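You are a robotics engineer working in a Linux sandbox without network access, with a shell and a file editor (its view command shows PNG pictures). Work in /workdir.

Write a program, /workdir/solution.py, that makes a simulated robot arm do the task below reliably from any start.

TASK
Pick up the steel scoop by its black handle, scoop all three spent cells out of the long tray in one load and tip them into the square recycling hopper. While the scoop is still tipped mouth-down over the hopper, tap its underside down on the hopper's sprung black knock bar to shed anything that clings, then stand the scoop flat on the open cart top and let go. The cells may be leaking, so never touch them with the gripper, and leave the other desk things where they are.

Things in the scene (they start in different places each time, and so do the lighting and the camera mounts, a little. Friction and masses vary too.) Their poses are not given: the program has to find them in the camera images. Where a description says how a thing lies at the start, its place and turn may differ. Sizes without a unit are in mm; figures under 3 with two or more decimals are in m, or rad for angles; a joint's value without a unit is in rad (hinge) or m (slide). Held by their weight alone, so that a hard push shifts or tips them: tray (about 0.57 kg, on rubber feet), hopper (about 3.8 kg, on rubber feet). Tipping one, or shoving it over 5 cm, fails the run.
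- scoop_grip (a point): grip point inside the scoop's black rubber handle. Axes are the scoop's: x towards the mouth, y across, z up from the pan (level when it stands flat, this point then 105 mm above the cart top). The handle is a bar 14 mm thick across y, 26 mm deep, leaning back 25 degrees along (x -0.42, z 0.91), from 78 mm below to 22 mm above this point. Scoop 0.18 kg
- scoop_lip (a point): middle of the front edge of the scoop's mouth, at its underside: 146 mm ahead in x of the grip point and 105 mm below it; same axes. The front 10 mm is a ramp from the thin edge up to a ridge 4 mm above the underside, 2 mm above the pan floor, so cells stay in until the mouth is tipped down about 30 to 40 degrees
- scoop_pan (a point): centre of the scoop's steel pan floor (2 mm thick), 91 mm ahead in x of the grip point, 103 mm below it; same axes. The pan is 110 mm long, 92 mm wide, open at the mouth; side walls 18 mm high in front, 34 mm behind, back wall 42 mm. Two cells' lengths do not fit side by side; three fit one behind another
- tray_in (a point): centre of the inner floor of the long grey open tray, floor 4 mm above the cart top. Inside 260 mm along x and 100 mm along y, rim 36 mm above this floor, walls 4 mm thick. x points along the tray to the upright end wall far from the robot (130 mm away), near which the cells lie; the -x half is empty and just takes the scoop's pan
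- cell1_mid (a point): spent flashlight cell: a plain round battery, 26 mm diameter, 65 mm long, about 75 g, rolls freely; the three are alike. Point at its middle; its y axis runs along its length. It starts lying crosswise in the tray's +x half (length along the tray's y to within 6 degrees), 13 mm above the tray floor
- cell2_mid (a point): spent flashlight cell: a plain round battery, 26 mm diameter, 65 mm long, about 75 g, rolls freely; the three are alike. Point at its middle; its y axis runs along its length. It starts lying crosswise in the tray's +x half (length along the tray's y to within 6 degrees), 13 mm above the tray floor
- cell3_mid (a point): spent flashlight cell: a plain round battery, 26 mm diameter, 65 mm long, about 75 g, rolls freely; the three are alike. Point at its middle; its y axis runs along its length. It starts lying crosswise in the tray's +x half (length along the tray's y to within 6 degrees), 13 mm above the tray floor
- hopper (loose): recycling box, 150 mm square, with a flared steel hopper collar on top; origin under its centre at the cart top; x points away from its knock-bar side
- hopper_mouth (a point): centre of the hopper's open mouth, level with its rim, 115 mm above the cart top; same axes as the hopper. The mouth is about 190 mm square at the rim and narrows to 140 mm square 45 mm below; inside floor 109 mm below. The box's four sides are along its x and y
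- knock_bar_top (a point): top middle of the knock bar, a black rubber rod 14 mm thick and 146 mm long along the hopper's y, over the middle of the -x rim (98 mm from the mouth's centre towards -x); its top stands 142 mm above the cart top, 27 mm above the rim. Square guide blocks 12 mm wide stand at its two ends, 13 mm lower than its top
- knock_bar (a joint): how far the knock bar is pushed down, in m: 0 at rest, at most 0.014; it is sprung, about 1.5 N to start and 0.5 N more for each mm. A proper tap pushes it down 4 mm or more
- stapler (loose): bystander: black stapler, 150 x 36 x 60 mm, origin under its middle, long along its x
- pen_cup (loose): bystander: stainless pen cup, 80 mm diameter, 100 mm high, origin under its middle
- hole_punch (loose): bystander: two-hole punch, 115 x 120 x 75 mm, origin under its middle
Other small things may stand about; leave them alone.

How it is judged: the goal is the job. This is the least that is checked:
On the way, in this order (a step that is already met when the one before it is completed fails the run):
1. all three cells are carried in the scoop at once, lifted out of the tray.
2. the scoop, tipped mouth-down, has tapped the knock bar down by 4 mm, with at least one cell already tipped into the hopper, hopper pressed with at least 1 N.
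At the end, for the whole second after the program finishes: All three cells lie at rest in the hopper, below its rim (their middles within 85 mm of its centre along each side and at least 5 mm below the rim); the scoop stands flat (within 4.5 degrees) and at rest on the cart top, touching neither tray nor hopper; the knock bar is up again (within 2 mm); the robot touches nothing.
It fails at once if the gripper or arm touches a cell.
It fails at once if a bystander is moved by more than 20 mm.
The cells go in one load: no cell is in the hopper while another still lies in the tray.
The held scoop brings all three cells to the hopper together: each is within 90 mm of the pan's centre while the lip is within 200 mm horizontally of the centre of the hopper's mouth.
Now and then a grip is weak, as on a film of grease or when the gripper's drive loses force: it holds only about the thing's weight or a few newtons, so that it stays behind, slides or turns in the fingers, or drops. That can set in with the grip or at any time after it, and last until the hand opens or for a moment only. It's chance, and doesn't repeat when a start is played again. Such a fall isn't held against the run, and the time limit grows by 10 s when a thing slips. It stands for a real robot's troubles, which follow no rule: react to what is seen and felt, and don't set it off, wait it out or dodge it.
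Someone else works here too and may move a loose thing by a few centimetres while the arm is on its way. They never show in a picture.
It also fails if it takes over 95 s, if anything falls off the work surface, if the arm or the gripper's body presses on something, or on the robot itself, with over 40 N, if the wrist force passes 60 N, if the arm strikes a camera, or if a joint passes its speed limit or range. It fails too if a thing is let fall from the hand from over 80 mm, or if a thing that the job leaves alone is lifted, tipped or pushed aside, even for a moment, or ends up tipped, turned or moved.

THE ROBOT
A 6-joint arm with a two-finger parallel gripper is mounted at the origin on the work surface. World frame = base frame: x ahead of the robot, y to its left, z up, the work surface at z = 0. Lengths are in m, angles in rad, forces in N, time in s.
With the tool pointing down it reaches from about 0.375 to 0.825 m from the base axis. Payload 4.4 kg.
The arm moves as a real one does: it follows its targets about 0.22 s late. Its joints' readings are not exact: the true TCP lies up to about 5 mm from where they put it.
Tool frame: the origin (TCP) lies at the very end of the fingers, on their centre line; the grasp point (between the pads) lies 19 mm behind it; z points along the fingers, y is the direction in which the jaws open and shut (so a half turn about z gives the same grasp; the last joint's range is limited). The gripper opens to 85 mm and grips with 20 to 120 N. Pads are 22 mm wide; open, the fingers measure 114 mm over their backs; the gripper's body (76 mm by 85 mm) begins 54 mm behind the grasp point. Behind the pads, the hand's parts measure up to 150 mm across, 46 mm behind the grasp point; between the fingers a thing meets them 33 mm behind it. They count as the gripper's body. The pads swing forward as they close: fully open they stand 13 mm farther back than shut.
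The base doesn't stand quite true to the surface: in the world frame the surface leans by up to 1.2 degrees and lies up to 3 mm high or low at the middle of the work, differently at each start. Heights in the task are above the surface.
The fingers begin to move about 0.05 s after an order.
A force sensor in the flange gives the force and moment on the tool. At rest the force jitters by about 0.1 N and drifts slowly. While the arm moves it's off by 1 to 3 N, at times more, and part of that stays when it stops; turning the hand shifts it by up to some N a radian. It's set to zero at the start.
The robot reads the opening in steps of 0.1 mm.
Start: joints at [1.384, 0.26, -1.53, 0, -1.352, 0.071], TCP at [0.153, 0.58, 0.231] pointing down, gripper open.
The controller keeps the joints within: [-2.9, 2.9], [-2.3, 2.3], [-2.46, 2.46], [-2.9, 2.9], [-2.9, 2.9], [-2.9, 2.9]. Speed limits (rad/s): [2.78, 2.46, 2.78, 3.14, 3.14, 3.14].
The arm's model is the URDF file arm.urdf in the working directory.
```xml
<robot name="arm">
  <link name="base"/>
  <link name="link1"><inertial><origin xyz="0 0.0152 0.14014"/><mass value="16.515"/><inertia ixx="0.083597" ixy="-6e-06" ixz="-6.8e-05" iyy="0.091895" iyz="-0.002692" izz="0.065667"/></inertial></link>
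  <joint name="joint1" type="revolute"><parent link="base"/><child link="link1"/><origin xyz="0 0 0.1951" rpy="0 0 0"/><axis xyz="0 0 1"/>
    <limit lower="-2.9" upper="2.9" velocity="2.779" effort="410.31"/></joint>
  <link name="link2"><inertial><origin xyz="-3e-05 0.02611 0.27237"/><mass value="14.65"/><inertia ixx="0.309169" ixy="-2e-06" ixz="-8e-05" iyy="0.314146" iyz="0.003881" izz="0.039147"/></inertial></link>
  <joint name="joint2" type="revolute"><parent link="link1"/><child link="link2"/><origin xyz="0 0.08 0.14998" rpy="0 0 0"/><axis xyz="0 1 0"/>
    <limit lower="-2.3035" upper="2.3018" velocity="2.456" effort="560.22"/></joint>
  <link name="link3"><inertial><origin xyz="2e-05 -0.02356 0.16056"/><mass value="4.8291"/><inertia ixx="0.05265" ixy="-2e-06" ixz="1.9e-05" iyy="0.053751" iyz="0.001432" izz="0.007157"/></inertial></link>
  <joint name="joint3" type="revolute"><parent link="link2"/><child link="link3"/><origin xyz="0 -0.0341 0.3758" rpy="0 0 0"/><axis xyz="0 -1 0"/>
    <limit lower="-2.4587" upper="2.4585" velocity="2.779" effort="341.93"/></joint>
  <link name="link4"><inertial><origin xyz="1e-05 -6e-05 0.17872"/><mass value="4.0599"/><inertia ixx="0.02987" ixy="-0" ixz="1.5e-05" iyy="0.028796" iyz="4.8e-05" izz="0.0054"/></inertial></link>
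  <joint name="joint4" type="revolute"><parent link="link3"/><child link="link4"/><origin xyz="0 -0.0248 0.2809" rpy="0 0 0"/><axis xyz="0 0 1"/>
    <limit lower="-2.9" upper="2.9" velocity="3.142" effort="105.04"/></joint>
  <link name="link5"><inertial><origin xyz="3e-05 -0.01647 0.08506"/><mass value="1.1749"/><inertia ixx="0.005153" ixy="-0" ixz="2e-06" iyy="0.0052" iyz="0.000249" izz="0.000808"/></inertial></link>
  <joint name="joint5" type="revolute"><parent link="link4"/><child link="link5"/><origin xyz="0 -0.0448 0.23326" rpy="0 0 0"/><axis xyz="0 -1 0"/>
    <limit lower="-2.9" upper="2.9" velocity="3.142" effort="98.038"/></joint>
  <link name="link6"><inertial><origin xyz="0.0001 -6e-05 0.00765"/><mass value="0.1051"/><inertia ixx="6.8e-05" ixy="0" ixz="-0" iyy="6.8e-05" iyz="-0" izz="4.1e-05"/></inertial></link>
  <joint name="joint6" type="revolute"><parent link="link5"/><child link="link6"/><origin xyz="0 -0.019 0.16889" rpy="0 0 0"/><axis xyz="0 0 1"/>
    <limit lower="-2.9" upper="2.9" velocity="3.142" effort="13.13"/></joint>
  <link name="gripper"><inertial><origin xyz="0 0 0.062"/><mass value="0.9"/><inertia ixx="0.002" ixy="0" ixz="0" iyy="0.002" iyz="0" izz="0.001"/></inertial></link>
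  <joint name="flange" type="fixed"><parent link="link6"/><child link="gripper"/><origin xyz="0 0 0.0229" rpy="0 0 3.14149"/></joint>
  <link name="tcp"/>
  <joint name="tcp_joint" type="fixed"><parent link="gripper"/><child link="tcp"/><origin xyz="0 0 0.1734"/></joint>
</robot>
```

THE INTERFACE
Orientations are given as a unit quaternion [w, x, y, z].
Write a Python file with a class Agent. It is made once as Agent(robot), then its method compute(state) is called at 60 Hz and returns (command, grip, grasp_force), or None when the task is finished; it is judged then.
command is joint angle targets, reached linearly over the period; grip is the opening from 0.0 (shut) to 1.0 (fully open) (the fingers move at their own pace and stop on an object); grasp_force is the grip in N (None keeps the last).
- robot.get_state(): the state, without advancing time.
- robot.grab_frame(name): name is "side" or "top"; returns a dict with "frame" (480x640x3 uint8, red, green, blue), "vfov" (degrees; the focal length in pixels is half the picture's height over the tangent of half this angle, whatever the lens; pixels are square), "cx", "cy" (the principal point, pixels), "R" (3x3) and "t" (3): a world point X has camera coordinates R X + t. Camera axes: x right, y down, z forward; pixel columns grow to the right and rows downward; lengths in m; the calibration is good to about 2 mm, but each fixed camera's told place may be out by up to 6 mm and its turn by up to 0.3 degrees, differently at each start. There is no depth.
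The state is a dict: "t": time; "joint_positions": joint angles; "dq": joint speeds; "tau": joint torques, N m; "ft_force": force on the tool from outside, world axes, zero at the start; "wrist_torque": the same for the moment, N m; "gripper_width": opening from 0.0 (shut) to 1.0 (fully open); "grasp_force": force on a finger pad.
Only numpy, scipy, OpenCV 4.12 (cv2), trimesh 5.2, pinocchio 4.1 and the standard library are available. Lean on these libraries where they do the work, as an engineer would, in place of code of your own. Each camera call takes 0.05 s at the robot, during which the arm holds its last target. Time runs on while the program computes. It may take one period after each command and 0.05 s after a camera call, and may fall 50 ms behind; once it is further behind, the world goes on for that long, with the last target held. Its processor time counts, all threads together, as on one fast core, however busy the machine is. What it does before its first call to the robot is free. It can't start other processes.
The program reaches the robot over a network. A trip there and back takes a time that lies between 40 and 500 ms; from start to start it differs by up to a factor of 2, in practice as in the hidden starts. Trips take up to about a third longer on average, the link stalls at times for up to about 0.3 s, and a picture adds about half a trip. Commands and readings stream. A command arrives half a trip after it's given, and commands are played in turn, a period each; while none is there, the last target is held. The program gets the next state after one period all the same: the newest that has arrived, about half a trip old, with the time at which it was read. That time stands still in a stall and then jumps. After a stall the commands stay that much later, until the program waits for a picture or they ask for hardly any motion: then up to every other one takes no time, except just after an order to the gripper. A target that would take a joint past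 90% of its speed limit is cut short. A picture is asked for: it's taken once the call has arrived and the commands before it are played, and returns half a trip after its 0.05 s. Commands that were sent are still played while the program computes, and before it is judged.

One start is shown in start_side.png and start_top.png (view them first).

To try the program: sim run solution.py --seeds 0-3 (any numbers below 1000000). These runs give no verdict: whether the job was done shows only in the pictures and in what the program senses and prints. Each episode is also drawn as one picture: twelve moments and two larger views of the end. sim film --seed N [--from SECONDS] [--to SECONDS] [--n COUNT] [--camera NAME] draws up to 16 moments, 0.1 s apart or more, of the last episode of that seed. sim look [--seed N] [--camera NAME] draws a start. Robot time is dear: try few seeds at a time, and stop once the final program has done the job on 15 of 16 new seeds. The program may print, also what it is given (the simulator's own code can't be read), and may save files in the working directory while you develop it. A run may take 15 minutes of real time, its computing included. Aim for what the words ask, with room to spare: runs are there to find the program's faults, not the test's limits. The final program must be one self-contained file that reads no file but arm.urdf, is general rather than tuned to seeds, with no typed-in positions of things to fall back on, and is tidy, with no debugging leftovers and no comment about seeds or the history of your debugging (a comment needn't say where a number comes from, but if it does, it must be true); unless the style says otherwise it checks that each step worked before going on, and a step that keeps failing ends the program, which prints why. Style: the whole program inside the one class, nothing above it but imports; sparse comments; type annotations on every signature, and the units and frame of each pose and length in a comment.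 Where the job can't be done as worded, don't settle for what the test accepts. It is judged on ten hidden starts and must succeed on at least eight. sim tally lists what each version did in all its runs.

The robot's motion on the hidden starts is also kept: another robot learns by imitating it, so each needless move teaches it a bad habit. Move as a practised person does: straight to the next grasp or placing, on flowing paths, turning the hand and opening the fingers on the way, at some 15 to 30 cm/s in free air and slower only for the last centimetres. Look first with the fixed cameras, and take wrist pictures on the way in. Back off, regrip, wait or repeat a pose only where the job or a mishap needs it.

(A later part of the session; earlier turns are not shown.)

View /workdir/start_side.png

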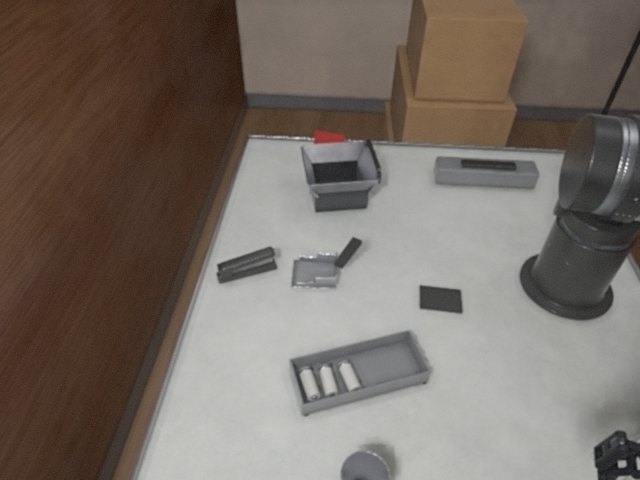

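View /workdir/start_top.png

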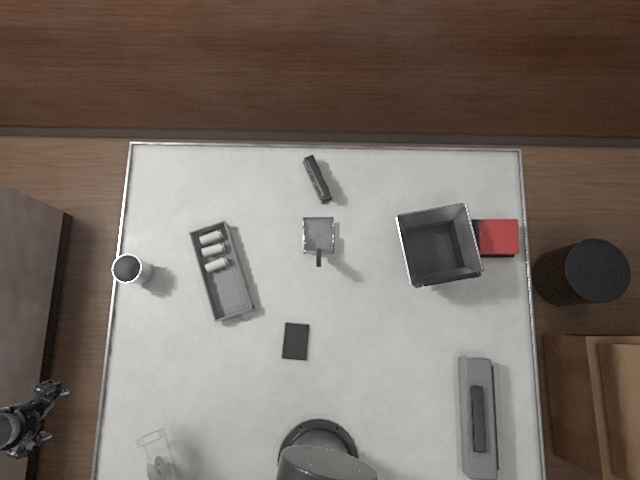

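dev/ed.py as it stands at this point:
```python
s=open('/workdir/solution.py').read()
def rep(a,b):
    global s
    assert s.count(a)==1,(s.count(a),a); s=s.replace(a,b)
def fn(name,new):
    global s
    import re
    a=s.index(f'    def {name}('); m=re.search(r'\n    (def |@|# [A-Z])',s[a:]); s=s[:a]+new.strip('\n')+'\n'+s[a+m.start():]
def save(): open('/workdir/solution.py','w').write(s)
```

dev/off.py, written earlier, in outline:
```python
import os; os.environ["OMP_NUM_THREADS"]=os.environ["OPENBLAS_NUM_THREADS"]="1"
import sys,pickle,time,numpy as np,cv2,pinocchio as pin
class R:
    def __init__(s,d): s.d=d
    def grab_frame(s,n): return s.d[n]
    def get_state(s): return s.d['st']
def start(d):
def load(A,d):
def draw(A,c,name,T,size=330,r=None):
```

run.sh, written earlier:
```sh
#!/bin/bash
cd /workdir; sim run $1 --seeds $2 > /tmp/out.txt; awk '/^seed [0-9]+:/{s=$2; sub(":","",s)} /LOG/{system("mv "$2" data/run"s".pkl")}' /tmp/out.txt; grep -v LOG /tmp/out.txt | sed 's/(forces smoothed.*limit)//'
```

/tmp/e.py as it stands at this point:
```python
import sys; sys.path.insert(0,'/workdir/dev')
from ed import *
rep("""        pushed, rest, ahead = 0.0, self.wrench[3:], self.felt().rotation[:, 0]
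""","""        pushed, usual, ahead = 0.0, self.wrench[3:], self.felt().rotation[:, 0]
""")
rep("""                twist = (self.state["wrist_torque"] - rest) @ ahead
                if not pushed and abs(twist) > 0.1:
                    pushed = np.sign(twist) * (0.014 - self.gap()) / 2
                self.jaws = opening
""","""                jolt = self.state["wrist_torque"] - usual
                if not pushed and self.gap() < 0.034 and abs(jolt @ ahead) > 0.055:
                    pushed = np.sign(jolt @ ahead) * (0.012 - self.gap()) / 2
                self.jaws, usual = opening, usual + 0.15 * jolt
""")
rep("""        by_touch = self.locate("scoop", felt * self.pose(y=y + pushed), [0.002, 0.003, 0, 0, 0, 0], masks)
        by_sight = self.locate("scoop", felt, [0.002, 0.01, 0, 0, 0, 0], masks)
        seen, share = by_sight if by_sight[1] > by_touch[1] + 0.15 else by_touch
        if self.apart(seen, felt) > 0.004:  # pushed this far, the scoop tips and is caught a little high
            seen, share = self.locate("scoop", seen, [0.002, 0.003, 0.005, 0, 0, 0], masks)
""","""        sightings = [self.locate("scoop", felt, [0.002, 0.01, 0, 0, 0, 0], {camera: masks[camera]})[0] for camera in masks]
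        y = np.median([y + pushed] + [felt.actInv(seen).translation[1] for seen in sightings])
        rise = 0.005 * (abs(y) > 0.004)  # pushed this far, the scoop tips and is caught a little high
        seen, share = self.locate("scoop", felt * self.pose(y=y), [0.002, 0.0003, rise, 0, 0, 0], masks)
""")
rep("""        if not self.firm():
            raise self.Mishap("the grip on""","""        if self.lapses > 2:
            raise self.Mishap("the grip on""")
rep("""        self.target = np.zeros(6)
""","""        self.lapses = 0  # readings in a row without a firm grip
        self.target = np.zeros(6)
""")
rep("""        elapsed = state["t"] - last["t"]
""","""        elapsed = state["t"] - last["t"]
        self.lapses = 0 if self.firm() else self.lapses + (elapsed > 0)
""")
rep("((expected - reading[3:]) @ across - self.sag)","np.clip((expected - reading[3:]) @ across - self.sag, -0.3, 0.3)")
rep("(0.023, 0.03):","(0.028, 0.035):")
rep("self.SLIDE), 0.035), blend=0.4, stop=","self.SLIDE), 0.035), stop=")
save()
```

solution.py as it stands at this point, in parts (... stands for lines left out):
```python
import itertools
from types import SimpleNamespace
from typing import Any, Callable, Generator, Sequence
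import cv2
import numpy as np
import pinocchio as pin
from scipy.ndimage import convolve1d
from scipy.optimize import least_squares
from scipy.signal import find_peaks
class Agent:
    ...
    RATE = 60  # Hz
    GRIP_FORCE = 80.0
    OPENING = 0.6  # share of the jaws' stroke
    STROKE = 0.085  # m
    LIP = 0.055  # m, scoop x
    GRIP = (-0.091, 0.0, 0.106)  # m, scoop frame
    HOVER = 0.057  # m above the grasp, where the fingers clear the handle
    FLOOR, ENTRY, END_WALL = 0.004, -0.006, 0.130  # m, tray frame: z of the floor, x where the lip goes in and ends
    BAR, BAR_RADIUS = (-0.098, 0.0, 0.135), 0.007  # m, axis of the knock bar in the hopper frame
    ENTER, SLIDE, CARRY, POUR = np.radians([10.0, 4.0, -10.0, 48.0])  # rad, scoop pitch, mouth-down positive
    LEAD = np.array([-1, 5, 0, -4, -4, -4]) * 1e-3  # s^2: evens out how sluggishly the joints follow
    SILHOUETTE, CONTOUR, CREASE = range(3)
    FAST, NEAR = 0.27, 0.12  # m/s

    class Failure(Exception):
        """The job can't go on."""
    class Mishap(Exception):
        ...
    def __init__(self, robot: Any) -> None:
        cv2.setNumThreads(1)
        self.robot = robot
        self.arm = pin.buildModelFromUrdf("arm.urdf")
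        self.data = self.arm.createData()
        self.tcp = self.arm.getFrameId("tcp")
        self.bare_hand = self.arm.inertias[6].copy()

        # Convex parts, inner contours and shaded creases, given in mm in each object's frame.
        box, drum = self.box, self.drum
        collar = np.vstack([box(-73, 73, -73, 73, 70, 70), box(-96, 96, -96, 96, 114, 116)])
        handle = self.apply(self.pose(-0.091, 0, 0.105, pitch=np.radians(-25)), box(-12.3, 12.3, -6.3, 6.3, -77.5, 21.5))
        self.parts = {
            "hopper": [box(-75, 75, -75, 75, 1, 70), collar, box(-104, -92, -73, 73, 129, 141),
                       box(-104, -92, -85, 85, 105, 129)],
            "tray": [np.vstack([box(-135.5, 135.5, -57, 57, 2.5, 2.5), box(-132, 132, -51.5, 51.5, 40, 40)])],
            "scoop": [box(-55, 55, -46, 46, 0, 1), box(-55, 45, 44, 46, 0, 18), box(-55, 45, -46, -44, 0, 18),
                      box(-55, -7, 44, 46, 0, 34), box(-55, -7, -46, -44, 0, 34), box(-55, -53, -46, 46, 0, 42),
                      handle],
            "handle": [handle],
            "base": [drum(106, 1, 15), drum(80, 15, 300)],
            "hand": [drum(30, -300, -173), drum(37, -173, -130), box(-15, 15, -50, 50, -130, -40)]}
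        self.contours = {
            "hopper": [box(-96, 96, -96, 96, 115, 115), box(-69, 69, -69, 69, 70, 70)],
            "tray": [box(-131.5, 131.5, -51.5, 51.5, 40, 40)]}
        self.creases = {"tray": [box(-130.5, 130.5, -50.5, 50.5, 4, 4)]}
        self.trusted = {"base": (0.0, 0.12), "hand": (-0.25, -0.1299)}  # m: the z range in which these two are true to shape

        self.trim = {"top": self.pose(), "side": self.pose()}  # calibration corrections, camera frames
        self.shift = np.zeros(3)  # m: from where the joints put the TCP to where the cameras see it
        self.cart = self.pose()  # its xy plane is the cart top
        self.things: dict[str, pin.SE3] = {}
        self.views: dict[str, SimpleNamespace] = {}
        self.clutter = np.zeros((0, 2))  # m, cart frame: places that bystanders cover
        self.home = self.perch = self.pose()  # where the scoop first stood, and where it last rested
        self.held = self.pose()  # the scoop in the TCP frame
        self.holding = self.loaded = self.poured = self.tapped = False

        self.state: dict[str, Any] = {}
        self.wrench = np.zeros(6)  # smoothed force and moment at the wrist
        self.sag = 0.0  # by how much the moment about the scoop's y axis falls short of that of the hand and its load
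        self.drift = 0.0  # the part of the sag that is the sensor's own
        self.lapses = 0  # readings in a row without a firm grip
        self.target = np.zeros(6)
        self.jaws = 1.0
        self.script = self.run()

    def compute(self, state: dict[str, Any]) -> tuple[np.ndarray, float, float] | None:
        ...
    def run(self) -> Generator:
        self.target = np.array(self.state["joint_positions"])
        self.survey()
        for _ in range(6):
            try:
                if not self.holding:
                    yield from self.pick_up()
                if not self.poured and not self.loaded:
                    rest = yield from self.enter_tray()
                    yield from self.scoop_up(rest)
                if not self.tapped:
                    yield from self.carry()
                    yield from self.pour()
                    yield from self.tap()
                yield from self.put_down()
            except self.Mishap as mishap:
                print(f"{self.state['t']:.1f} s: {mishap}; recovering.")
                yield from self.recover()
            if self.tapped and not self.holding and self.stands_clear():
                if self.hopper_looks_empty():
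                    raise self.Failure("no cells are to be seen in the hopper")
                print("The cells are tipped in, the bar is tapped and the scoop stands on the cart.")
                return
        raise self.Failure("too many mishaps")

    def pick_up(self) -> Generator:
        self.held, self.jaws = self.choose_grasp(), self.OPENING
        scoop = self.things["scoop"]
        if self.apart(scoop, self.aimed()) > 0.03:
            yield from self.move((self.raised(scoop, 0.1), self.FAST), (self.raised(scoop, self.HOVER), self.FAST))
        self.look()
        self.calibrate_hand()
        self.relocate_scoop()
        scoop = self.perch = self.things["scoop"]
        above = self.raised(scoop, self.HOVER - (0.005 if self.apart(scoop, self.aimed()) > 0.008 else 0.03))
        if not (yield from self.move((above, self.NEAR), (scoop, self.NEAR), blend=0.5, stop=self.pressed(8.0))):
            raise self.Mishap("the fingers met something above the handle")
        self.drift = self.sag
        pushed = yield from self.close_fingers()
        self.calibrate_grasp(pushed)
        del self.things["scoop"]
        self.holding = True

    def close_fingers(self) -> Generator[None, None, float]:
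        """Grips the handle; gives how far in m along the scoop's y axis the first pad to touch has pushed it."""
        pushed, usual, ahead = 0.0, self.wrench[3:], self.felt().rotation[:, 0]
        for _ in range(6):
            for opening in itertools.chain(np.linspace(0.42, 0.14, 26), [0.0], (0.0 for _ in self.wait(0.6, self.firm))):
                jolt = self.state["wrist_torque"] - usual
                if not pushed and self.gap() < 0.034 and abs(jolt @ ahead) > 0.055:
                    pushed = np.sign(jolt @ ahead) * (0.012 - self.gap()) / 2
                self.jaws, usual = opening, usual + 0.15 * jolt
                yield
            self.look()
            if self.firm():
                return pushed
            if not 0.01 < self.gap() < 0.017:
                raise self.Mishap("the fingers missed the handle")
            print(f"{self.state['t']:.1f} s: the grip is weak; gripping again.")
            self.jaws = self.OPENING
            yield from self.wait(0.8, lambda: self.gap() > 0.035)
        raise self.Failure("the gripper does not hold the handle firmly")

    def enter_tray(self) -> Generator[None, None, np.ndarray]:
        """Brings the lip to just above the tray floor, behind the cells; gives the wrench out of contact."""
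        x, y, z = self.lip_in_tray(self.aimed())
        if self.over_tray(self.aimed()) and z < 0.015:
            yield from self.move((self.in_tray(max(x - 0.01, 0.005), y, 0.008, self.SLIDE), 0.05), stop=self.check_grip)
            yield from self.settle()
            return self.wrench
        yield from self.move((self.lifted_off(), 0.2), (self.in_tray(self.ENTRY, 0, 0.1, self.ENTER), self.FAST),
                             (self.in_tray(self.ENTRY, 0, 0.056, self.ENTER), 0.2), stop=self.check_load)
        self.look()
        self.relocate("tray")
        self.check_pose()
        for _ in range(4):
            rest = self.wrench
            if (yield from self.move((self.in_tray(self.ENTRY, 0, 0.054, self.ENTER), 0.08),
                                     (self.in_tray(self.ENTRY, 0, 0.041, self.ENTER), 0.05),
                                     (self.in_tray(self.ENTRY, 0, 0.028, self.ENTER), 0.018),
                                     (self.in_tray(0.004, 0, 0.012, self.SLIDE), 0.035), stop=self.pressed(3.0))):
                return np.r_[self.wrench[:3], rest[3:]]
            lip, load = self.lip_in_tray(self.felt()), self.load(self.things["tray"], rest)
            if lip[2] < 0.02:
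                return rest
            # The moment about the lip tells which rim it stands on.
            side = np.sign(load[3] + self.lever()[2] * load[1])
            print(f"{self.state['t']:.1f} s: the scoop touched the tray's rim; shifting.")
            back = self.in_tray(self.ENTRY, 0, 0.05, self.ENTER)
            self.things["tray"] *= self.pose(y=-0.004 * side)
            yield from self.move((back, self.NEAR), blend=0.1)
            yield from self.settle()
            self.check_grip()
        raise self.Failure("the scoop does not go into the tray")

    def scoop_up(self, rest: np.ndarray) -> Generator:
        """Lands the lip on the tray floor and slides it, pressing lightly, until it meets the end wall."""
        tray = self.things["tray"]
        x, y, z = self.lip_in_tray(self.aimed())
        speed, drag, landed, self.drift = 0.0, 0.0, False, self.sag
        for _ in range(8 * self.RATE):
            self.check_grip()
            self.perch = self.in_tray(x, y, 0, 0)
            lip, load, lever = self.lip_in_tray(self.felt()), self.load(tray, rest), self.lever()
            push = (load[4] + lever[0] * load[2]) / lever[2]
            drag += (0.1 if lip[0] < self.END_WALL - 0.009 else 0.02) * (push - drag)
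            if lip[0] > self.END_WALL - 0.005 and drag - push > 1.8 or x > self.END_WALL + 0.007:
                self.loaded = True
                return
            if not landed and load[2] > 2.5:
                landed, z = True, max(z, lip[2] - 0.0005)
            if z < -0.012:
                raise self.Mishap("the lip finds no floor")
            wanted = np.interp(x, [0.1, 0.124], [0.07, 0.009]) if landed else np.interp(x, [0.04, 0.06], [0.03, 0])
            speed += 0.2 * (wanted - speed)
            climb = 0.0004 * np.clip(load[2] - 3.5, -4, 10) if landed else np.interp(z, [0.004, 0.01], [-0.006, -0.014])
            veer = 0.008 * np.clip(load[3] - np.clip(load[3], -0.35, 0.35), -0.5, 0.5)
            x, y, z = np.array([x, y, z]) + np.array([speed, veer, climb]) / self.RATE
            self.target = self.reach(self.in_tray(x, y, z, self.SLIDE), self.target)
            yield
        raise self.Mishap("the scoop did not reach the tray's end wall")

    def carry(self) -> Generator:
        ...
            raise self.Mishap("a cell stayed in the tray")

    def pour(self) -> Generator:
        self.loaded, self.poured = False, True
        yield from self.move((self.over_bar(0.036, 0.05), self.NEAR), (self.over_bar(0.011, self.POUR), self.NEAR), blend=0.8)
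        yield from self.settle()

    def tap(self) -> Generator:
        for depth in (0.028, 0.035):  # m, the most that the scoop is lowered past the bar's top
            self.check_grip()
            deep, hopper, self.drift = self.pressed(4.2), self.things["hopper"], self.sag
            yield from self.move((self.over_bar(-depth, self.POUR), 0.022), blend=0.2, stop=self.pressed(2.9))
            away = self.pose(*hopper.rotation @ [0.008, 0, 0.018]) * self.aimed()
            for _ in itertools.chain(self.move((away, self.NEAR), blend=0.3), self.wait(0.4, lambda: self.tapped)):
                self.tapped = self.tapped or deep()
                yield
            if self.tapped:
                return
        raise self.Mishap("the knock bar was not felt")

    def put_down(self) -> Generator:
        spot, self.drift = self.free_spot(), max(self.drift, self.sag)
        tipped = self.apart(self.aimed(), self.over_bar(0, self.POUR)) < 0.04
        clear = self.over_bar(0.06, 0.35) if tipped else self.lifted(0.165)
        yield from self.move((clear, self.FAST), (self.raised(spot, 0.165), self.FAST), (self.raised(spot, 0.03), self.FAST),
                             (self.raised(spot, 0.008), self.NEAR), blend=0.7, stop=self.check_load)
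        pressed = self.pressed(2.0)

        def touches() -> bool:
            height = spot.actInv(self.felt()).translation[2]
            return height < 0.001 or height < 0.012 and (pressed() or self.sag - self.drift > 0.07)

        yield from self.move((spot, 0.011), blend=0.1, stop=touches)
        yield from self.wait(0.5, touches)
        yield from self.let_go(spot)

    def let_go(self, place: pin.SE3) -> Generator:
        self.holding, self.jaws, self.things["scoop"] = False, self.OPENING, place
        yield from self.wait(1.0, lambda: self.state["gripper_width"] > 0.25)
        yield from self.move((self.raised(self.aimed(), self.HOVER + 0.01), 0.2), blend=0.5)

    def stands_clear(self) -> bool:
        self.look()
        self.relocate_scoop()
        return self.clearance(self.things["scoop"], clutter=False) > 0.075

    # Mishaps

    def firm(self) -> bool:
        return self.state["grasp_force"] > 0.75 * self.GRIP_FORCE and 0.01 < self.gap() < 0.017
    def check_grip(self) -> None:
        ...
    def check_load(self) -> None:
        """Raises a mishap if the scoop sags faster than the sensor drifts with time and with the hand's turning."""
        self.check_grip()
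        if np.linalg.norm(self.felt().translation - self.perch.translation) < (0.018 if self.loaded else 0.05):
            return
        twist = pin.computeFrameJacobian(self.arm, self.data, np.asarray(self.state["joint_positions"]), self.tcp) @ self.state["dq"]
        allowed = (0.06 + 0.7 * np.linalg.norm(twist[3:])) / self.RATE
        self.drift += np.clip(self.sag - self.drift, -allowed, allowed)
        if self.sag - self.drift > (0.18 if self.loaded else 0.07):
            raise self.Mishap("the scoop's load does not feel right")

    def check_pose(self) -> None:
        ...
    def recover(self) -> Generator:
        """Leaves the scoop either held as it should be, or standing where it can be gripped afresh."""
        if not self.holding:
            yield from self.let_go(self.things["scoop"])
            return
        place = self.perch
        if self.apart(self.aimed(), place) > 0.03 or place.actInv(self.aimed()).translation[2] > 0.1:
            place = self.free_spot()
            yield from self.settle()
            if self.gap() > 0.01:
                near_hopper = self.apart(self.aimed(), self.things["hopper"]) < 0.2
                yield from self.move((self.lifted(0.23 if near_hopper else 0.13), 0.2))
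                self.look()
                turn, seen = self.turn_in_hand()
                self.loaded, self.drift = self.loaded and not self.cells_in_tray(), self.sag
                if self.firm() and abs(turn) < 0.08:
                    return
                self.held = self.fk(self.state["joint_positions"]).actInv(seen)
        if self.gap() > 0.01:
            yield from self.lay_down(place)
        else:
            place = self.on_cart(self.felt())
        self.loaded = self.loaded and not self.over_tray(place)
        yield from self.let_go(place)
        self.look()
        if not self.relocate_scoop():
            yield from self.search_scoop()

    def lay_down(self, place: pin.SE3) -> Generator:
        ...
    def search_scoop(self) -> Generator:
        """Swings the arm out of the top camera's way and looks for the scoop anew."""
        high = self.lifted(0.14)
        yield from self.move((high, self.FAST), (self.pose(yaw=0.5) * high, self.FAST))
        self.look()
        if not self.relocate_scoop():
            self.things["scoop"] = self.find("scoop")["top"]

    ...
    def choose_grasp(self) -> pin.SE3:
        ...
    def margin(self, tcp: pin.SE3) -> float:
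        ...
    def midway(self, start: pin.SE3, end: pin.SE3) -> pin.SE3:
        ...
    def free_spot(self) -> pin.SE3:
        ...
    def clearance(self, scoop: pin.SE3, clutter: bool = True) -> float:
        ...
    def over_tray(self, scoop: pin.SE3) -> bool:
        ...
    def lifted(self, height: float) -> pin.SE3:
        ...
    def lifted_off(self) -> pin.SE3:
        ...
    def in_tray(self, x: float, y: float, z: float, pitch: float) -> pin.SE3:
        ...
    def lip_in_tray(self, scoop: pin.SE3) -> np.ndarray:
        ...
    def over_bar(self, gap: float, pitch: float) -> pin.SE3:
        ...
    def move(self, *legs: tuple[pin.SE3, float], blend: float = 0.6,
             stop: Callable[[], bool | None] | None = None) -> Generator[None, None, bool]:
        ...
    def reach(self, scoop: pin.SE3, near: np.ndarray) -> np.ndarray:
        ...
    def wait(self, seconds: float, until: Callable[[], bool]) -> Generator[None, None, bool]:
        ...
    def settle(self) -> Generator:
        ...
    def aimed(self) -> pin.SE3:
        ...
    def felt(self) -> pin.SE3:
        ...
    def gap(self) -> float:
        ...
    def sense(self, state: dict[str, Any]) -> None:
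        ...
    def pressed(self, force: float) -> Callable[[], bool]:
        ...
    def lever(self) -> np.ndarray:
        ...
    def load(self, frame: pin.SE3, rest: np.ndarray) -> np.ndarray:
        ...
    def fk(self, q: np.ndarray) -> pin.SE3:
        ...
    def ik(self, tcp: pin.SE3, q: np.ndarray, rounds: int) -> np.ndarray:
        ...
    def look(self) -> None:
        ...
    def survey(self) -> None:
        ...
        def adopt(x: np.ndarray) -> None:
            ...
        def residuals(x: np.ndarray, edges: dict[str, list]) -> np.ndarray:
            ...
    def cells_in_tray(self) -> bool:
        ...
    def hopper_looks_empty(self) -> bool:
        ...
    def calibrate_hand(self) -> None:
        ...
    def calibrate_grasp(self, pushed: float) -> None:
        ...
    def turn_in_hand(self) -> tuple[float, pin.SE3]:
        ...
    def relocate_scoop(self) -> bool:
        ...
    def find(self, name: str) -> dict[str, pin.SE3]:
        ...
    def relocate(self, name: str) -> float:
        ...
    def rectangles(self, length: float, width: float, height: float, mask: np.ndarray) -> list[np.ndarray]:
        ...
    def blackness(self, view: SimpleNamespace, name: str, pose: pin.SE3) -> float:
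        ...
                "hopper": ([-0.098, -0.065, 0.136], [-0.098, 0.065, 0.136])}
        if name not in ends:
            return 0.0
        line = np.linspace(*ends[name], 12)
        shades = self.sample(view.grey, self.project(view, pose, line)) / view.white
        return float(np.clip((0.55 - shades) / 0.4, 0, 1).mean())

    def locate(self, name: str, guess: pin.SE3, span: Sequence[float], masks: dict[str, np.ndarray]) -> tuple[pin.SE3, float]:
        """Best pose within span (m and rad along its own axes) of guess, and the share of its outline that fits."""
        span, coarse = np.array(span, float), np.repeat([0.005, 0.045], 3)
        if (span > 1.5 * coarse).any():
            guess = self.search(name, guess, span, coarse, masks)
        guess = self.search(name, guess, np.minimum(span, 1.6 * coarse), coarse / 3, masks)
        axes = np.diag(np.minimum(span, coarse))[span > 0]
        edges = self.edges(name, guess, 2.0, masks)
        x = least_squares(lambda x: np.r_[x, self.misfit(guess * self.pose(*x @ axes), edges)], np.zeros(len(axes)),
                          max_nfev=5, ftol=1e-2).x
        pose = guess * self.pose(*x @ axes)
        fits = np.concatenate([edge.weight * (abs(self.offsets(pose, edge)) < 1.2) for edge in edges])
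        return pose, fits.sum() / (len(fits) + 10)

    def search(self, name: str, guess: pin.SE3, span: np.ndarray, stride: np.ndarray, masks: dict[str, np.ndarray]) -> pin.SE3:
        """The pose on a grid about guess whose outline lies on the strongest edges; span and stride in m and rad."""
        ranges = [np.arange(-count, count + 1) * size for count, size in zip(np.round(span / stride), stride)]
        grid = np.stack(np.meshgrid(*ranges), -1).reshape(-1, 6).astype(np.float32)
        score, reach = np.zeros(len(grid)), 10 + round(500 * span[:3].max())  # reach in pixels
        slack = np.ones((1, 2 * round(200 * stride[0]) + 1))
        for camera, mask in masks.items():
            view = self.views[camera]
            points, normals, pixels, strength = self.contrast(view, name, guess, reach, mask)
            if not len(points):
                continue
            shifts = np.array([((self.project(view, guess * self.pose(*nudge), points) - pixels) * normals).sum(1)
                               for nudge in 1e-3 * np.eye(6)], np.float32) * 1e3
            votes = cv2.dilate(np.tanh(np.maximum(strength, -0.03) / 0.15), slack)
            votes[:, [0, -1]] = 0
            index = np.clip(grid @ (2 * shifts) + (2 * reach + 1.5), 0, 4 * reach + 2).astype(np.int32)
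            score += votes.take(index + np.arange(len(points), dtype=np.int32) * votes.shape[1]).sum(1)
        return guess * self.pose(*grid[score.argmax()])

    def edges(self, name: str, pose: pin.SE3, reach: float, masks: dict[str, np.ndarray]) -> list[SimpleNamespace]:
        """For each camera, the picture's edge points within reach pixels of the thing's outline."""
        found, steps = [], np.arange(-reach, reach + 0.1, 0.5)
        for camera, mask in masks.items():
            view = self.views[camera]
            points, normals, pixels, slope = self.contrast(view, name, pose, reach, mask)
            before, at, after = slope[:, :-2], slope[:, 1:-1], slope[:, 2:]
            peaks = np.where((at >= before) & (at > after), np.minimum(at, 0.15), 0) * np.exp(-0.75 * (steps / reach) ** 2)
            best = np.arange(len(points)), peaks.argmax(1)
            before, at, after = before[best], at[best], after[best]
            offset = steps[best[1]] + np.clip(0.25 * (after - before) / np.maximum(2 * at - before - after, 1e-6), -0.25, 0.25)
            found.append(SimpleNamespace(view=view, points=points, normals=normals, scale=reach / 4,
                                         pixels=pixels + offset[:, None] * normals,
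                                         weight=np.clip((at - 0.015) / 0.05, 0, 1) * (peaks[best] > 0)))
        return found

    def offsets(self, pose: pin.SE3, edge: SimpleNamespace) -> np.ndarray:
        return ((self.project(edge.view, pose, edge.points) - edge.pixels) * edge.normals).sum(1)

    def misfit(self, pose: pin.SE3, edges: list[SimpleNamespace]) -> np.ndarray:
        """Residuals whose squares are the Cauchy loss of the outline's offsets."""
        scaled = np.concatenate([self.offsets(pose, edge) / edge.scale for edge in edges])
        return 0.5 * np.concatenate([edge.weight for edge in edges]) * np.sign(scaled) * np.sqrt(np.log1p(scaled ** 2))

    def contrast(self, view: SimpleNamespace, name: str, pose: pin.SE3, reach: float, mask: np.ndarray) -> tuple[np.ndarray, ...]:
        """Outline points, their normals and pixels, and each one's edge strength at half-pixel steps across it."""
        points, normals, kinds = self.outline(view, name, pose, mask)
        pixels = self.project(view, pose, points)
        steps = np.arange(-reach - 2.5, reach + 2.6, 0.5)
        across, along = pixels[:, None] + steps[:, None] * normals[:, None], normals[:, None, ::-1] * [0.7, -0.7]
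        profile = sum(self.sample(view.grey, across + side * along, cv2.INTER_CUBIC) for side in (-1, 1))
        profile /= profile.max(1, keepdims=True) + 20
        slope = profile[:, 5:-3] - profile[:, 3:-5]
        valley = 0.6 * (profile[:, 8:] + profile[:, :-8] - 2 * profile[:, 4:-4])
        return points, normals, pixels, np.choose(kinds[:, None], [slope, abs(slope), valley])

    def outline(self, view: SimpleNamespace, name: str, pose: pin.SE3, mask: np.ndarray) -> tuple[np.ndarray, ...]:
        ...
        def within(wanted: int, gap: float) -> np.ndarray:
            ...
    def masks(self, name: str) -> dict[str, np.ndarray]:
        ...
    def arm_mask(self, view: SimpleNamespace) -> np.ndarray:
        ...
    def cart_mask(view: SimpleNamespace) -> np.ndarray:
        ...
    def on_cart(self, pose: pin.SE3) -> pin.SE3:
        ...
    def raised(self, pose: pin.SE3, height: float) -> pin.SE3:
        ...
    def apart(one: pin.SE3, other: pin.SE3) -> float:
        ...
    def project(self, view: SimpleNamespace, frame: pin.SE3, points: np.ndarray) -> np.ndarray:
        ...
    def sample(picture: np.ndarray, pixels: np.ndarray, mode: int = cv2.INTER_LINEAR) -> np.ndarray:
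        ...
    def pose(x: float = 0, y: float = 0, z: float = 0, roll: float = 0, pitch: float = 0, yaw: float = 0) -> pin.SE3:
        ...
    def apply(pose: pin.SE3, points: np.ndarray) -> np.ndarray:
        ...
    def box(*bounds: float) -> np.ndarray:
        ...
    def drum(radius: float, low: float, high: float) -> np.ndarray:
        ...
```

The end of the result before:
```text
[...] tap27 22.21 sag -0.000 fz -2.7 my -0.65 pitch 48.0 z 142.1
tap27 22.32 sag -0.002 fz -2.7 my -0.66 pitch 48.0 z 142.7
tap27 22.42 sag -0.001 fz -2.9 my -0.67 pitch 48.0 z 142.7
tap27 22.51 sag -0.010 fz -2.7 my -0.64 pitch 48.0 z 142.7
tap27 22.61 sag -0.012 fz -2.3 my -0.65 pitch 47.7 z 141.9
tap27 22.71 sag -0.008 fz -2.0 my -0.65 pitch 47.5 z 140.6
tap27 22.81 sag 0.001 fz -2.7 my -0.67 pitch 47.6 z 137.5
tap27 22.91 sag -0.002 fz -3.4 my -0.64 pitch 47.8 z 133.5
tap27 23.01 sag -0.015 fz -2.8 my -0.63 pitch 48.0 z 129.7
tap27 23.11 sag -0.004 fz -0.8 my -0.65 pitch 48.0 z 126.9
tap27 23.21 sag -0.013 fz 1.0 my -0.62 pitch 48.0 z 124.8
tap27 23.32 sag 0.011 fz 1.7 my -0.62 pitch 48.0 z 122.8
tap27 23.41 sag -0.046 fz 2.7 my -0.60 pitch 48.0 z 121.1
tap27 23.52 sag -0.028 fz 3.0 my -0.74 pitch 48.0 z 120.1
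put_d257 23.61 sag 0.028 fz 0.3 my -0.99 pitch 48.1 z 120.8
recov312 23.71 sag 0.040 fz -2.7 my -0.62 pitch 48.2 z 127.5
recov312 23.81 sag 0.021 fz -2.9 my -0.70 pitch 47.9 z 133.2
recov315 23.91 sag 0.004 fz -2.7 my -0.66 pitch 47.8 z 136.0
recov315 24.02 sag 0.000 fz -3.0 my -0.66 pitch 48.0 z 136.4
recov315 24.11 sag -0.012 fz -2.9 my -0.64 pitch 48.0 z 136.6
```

```bash
cd /workdir/dev && cat > /tmp/e.py <<'EOF'
import sys; sys.path.insert(0,'/workdir/dev')
from ed import *
rep("if self.lapses > 2:","if self.slipped:")
rep("        self.lapses = 0  # readings in a row without a firm grip\n","")
rep("self.holding = self.loaded = self.poured","self.holding = self.slipped = self.loaded = self.poured")
rep("self.lapses = 0 if self.firm() else self.lapses + (elapsed > 0)","self.slipped = self.holding and (self.slipped or not self.firm())")
rep("""                if self.firm() and abs(turn) < 0.08:
""","""                if self.firm() and abs(turn) < 0.08:
                    self.slipped = False
""")
rep("""        rise = 0.005 *""","""        y = np.clip(by_sight, by_touch - 0.002, by_touch + 0.002)
        rise = 0.005 *""")
rep("""        y = np.median([y + pushed] + [felt""","""        by_touch = y + pushed
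        by_sight = np.median([by_touch] + [felt""")
rep("""            if lip[2] < 0.02:
                return rest
""","""            if lip[2] < 0.02 or not self.firm():
                return rest
            self.check_grip()
""")
rep("""            self.check_grip()
            self.perch = self.in_tray(x, y, 0, 0)
""","""            self.perch = self.in_tray(x, y, 0, 0)
            self.check_grip()
""")
rep("""                landed, z = True, max(z, lip[2] - 0.0005)
            if z < -0.012:
                raise self.Mishap("the lip finds no floor")
""","""                landed, z = True, max(z, lip[2] - 0.0005)
            if z < -0.012 or landed and z > 0.01:
                raise self.Mishap("the lip does not meet the tray floor where it should")
""")
fn('tap','''
    def tap(self) -> Generator:
        """Presses the bar about two thirds of the way down, going slower the more the arm lags."""
        for force in (3.3, 4.3):
            gap, speed = (self.aimed().translation - self.over_bar(0, self.POUR).translation)[2], 0.0
            yields, deep = self.pressed(force), self.pressed(4.8)
            while not yields() and gap > -0.035:
                self.check_grip()
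                lag = (self.felt().translation - self.aimed().translation)[2]
                speed += 0.2 * (np.interp(lag, [0.006, 0.014], [0.028, 0]) - speed)
                gap -= speed / self.RATE
                self.target = self.reach(self.over_bar(gap, self.POUR), self.target)
                yield
            away = self.pose(*self.things["hopper"].rotation @ [0.008, 0, 0.018]) * self.aimed()
            for _ in itertools.chain(self.move((away, self.NEAR), blend=0.3), self.wait(0.8, lambda: self.tapped)):
                self.tapped = self.tapped or deep()
                yield
            if self.tapped:
                return
        raise self.Mishap("the knock bar was not felt")
''')
rep("np.interp(lag, [0.006, 0.014], [0.028, 0])","np.interp(lag, [0.006, 0.013], [0.028, 0.004])")
rep("spot, self.drift = self.free_spot(), max(self.drift, self.sag)","spot = self.free_spot()")
rep("""        twist = pin.computeFrameJacobian(self.arm, self.data, np.asarray(self.state["joint_positions"]), self.tcp) @ self.state["dq"]
        allowed = (0.06 + 0.7 * np.linalg.norm(twist[3:])) / self.RATE
""","""        if -self.felt().rotation[2, 0] > np.sin(self.POUR - 0.1):  # the knock bar may still bear on it
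            self.drift = self.sag
        jacobian = pin.computeFrameJacobian(self.arm, self.data, np.asarray(self.state["joint_positions"]), self.tcp)
        allowed = (0.06 + 0.7 * np.linalg.norm(jacobian[3:] @ self.state["dq"])) / self.RATE
""")
save()
EOF
python3 /tmp/e.py; cd ..; dev/run.sh dev/w.py 42-47
```

```text
seed 42: ran (31.11 s, 0.84 s of it while the program computed)
  peaks : {'wrist_N': 8.06, 'joint_speed': 0.49}
  printed:
      touch -1.5 used -4.2
      turn 0.6 [-0.3 -0.  -2.6] shift [-0.7 -4.1 -0.1] lean -10.0
      wall at [127.9  -0.3  -0.2]
      tap peak 7.0 at -9.4 sag -0.219
    The cells are tipped in, the bar is tapped and the scoop stands on the cart.
       {'sag00': 0.007, 'sag10': 0.028, 'sag01': 0.007}
seed 43: ran (30.7 s, 0.87 s of it while the program computed)
  peaks : {'wrist_N': 10.59, 'joint_speed': 0.43}
  printed:
      touch -5.6 used -4.8
      turn -1.1 [ 1.1 -0.   0.2] shift [-1.9 -4.9 -0. ] lean -15.0
      wall at [128.8  -0.5   2.6]
      tap peak 7.2 at -4.5 sag 0.093
    The cells are tipped in, the bar is tapped and the scoop stands on the cart.
       {'sag00': 0.019, 'sag10': 0.073, 'sag01': 0.011}
seed 44: ran (30.67 s, 0.84 s of it while the program computed)
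  peaks : {'wrist_N': 9.7, 'joint_speed': 0.41}
  printed:
      touch -1.2 used -1.5
      turn -1.9 [1.7 0.  1.6] shift [-0.6 -1.5  0. ] lean -10.0
      wall at [130.5  -0.6   4. ]
      tap peak 7.2 at -0.9 sag -0.038
    The cells are tipped in, the bar is tapped and the scoop stands on the cart.
       {'sag00': 0.003, 'sag10': 0.022, 'sag01': 0.006}
seed 45: ran (30.24 s, 0.74 s of it while the program computed)
  peaks : {'wrist_N': 12.72, 'joint_speed': 0.46}
  printed:
      touch -2.7 used -3.0
      turn 0.1 [-0.4 -0.   5.2] shift [-0.4 -3.  -0. ] lean -0.0
      wall at [1.289e+02 1.000e-01 1.200e+00]
      tap peak 7.2 at -7.5 sag -0.160
    The cells are tipped in, the bar is tapped and the scoop stands on the cart.
       {'sag00': 0.003, 'sag10': 0.053, 'sag01': 0.003}
seed 46: ran (30.77 s, 0.77 s of it while the program computed)
  peaks : {'wrist_N': 9.8, 'joint_speed': 0.44}
  printed:
      touch -1.1 used -1.4
      turn -0.8 [-0. -0.  4.] shift [ 0.3 -1.4  0. ] lean -15.0
      wall at [129.9   0.   -1.4]
      tap peak 6.8 at -2.0 sag -0.040
    The cells are tipped in, the bar is tapped and the scoop stands on the cart.
       {'sag00': 0.003, 'sag10': 0.047, 'sag01': 0.005}
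seed 47: ran (29.77 s, 0.83 s of it while the program computed)
  peaks : {'wrist_N': 12.34, 'joint_speed': 0.47}
  printed:
      touch -2.2 used -2.8
      turn -1.4 [ 0.7 -0.   2.6] shift [-1.9 -2.5  0. ] lean -5.0
      wall at [1.289e+02 1.000e-01 2.600e+00]
      tap peak 6.6 at -8.1 sag 0.063
    The cells are tipped in, the bar is tapped and the scoop stands on the cart.
       {'sag00': 0.004, 'sag10': 0.02, 'sag01': 0.005}
seed 42 drawn, picture: /workdir/pics/film_92_42.png
seed 43 drawn, picture: /workdir/pics/film_92_43.png
seed 44 drawn, picture: /workdir/pics/film_92_44.png
seed 45 drawn, picture: /workdir/pics/film_92_45.png
seed 46 drawn, picture: /workdir/pics/film_92_46.png
seed 47 drawn, picture: /workdir/pics/film_92_47.png
6 run
```

```bash
cd /workdir/dev && cat > /tmp/e.py <<'EOF'
import sys; sys.path.insert(0,'/workdir/dev')
from ed import *
rep("""            if self.tapped:
                return
        raise self.Mishap("the knock""","""            if self.tapped:
                return
            yield from self.move((self.over_bar(self.POUR_GAP, self.POUR), self.NEAR))
        raise self.Mishap("the knock""")
rep("gap, speed = (self.aimed().translation - self.over_bar(0, self.POUR).translation)[2], 0.0\n            yields, deep =","gap, speed = self.POUR_GAP, 0.0\n            resists, deep =")
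rep("while not yields()","while not resists()")
rep("(self.over_bar(0.011, self.POUR), self.NEAR), blend=0.8)","(self.over_bar(self.POUR_GAP, self.POUR), self.NEAR),\n                             blend=0.8)")
rep("    ENTER, SLIDE,","    POUR_GAP = 0.011  # m above the knock bar\n    ENTER, SLIDE,")
save()
EOF
python3 /tmp/e.py; cd ..; cat > dev/fin.py <<'EOF'
from off import *
import glob
for f in sorted(glob.glob('data/run*.pkl')):
    L,pics,N=pickle.load(open(f,'rb'))
    if pics[-1]['tag']!='stands_clear': continue
    A=start(pics[0]); load(A,pics[-1]); print(f,round(A.relocate('scoop'),2),round(A.clearance(A.things['scoop'],False),3),A.hopper_looks_empty())
EOF
python3 dev/fin.py; awk 'length>125{print FNR": "length}' solution.py; python3 -m pyflakes solution.py 2>&1 | head
```

```text
data/run10.pkl 0.79 0.15 False
data/run11.pkl 0.79 0.164 False
data/run12.pkl 0.68 0.157 False
data/run13.pkl 0.72 0.113 False
data/run15.pkl 0.62 0.109 False
data/run23.pkl 0.6 0.109 False
data/run36.pkl 0.61 0.111 False
data/run37.pkl 0.83 0.116 False
data/run38.pkl 0.75 0.242 False
data/run39.pkl 0.71 0.11 False
data/run4.pkl 0.76 0.133 False
data/run40.pkl 0.87 0.212 False
data/run41.pkl 0.6 0.109 False
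data/run42.pkl 0.71 0.123 False
data/run43.pkl 0.71 0.11 False
data/run44.pkl 0.6 0.142 False
data/run45.pkl 0.67 0.131 False
data/run46.pkl 0.74 0.168 False
data/run47.pkl 0.63 0.153 False
data/run5.pkl 0.7 0.194 False
data/run6.pkl 0.85 0.153 False
data/run7.pkl 0.86 0.148 False
data/run8.pkl 0.65 0.109 False
data/run9.pkl 0.71 0.117 False
729: 126
743: 127
772: 127
786: 130
843: 126
```

```bash
cd /workdir/dev && cat > /tmp/e.py <<'EOF'
import sys; sys.path.insert(0,'/workdir/dev')
from ed import *
rep("and self.stands_clear():","and (yield from self.stands_clear()):")
rep("""    def stands_clear(self) -> bool:
        self.look()
        self.relocate_scoop()
""","""    def stands_clear(self) -> Generator[None, None, bool]:
        yield from self.search_scoop()
""")
rep("""        self.look()
        if not self.relocate_scoop():
            yield from self.search_scoop()
""","""        yield from self.search_scoop()
""")
rep('''        """Swings the arm out of the top camera's way and looks for the scoop anew."""
''','''        """Looks for the scoop where it was left, and failing that everywhere, with the arm swung out of the way."""
        self.look()
        if self.relocate_scoop():
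            return
''')
rep("stride: np.ndarray, masks:","stride: np.ndarray,\n               masks:")
rep("reach: float, mask: np.ndarray) -> tuple","reach: float,\n                 mask: np.ndarray) -> tuple")
rep("span: Sequence[float], masks:","span: Sequence[float],\n               masks:")
rep("""        self.trusted = {"base": (0.0, 0.12), "hand": (-0.25, -0.1299)}  # m: the z range in which these two are true to shape
""","""        self.trusted = {"base": (0.0, 0.12), "hand": (-0.25, -0.1299)}  # m: z range in which each is true to shape
""")
rep("""        self.things: dict[str, pin.SE3] = {}
""","""        self.things: dict[str, pin.SE3] = {}  # poses of the things that stand on the cart
""")
save()
EOF
python3 /tmp/e.py; cd ..; awk 'length>124{print FNR": "$0}' solution.py; python3 - <<'EOF'
import ast
t=ast.parse(open('/workdir/solution.py').read()); src=open('/workdir/solution.py').read()
print([type(n).__name__ for n in t.body])
for n in ast.walk(t):
    if isinstance(n,ast.FunctionDef):
        a=n.args.args+n.args.kwonlyargs+([n.args.vararg] if n.args.vararg else [])
        if n.returns is None or any(x.annotation is None and x.arg!='self' for x in a): print('unannotated',n.name)
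        if src.count(n.name)<2: print('unused',n.name)
EOF
sim run solution.py --seeds 100-103
```

```text
267:         yield from self.move((clear, self.FAST), (self.raised(spot, 0.165), self.FAST), (self.raised(spot, 0.03), self.FAST),
774:             offset = steps[best[1]] + np.clip(0.25 * (after - before) / np.maximum(2 * at - before - after, 1e-6), -0.25, 0.25)
846:         capsules = [(joints[2], (0, 0.03, 0), (0, 0.03, 0.376), 0.095), (joints[3], (0, -0.025, 0), (0, -0.025, 0.28), 0.075),
['Import', 'ImportFrom', 'ImportFrom', 'Import', 'Import', 'Import', 'ImportFrom', 'ImportFrom', 'ImportFrom', 'ClassDef']
unused __init__
seed 100: ran (28.76 s, 0.72 s of it while the program computed)
  peaks (forces smoothed over 0.04 s; joint_speed as a share of its limit): {'wrist_N': 10.04, 'joint_speed': 0.47}
  printed:
    The cells are tipped in, the bar is tapped and the scoop stands on the cart.
seed 101: ran (31.49 s, 0.63 s of it while the program computed)
  peaks (forces smoothed over 0.04 s; joint_speed as a share of its limit): {'wrist_N': 11.93, 'joint_speed': 0.48}
  printed:
    The cells are tipped in, the bar is tapped and the scoop stands on the cart.
seed 102: ran (29.16 s, 0.67 s of it while the program computed)
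  peaks (forces smoothed over 0.04 s; joint_speed as a share of its limit): {'wrist_N': 8.59, 'joint_speed': 0.45}; upsets: ['scoop was moved 26 mm at 3.4 s']
  printed:
    The cells are tipped in, the bar is tapped and the scoop stands on the cart.
seed 103: ran (32.3 s, 0.79 s of it while the program computed)
  peaks (forces smoothed over 0.04 s; joint_speed as a share of its limit): {'wrist_N': 9.72, 'joint_speed': 0.39}; upsets: ['scoop was moved 18 mm at 4.1 s']
  printed:
    The cells are tipped in, the bar is tapped and the scoop stands on the cart.
seed 100 drawn, picture: /workdir/pics/film_96_100.png
seed 101 drawn, picture: /workdir/pics/film_96_101.png
seed 102 drawn, picture: /workdir/pics/film_96_102.png
seed 103 drawn, picture: /workdir/pics/film_96_103.png
4 run
```

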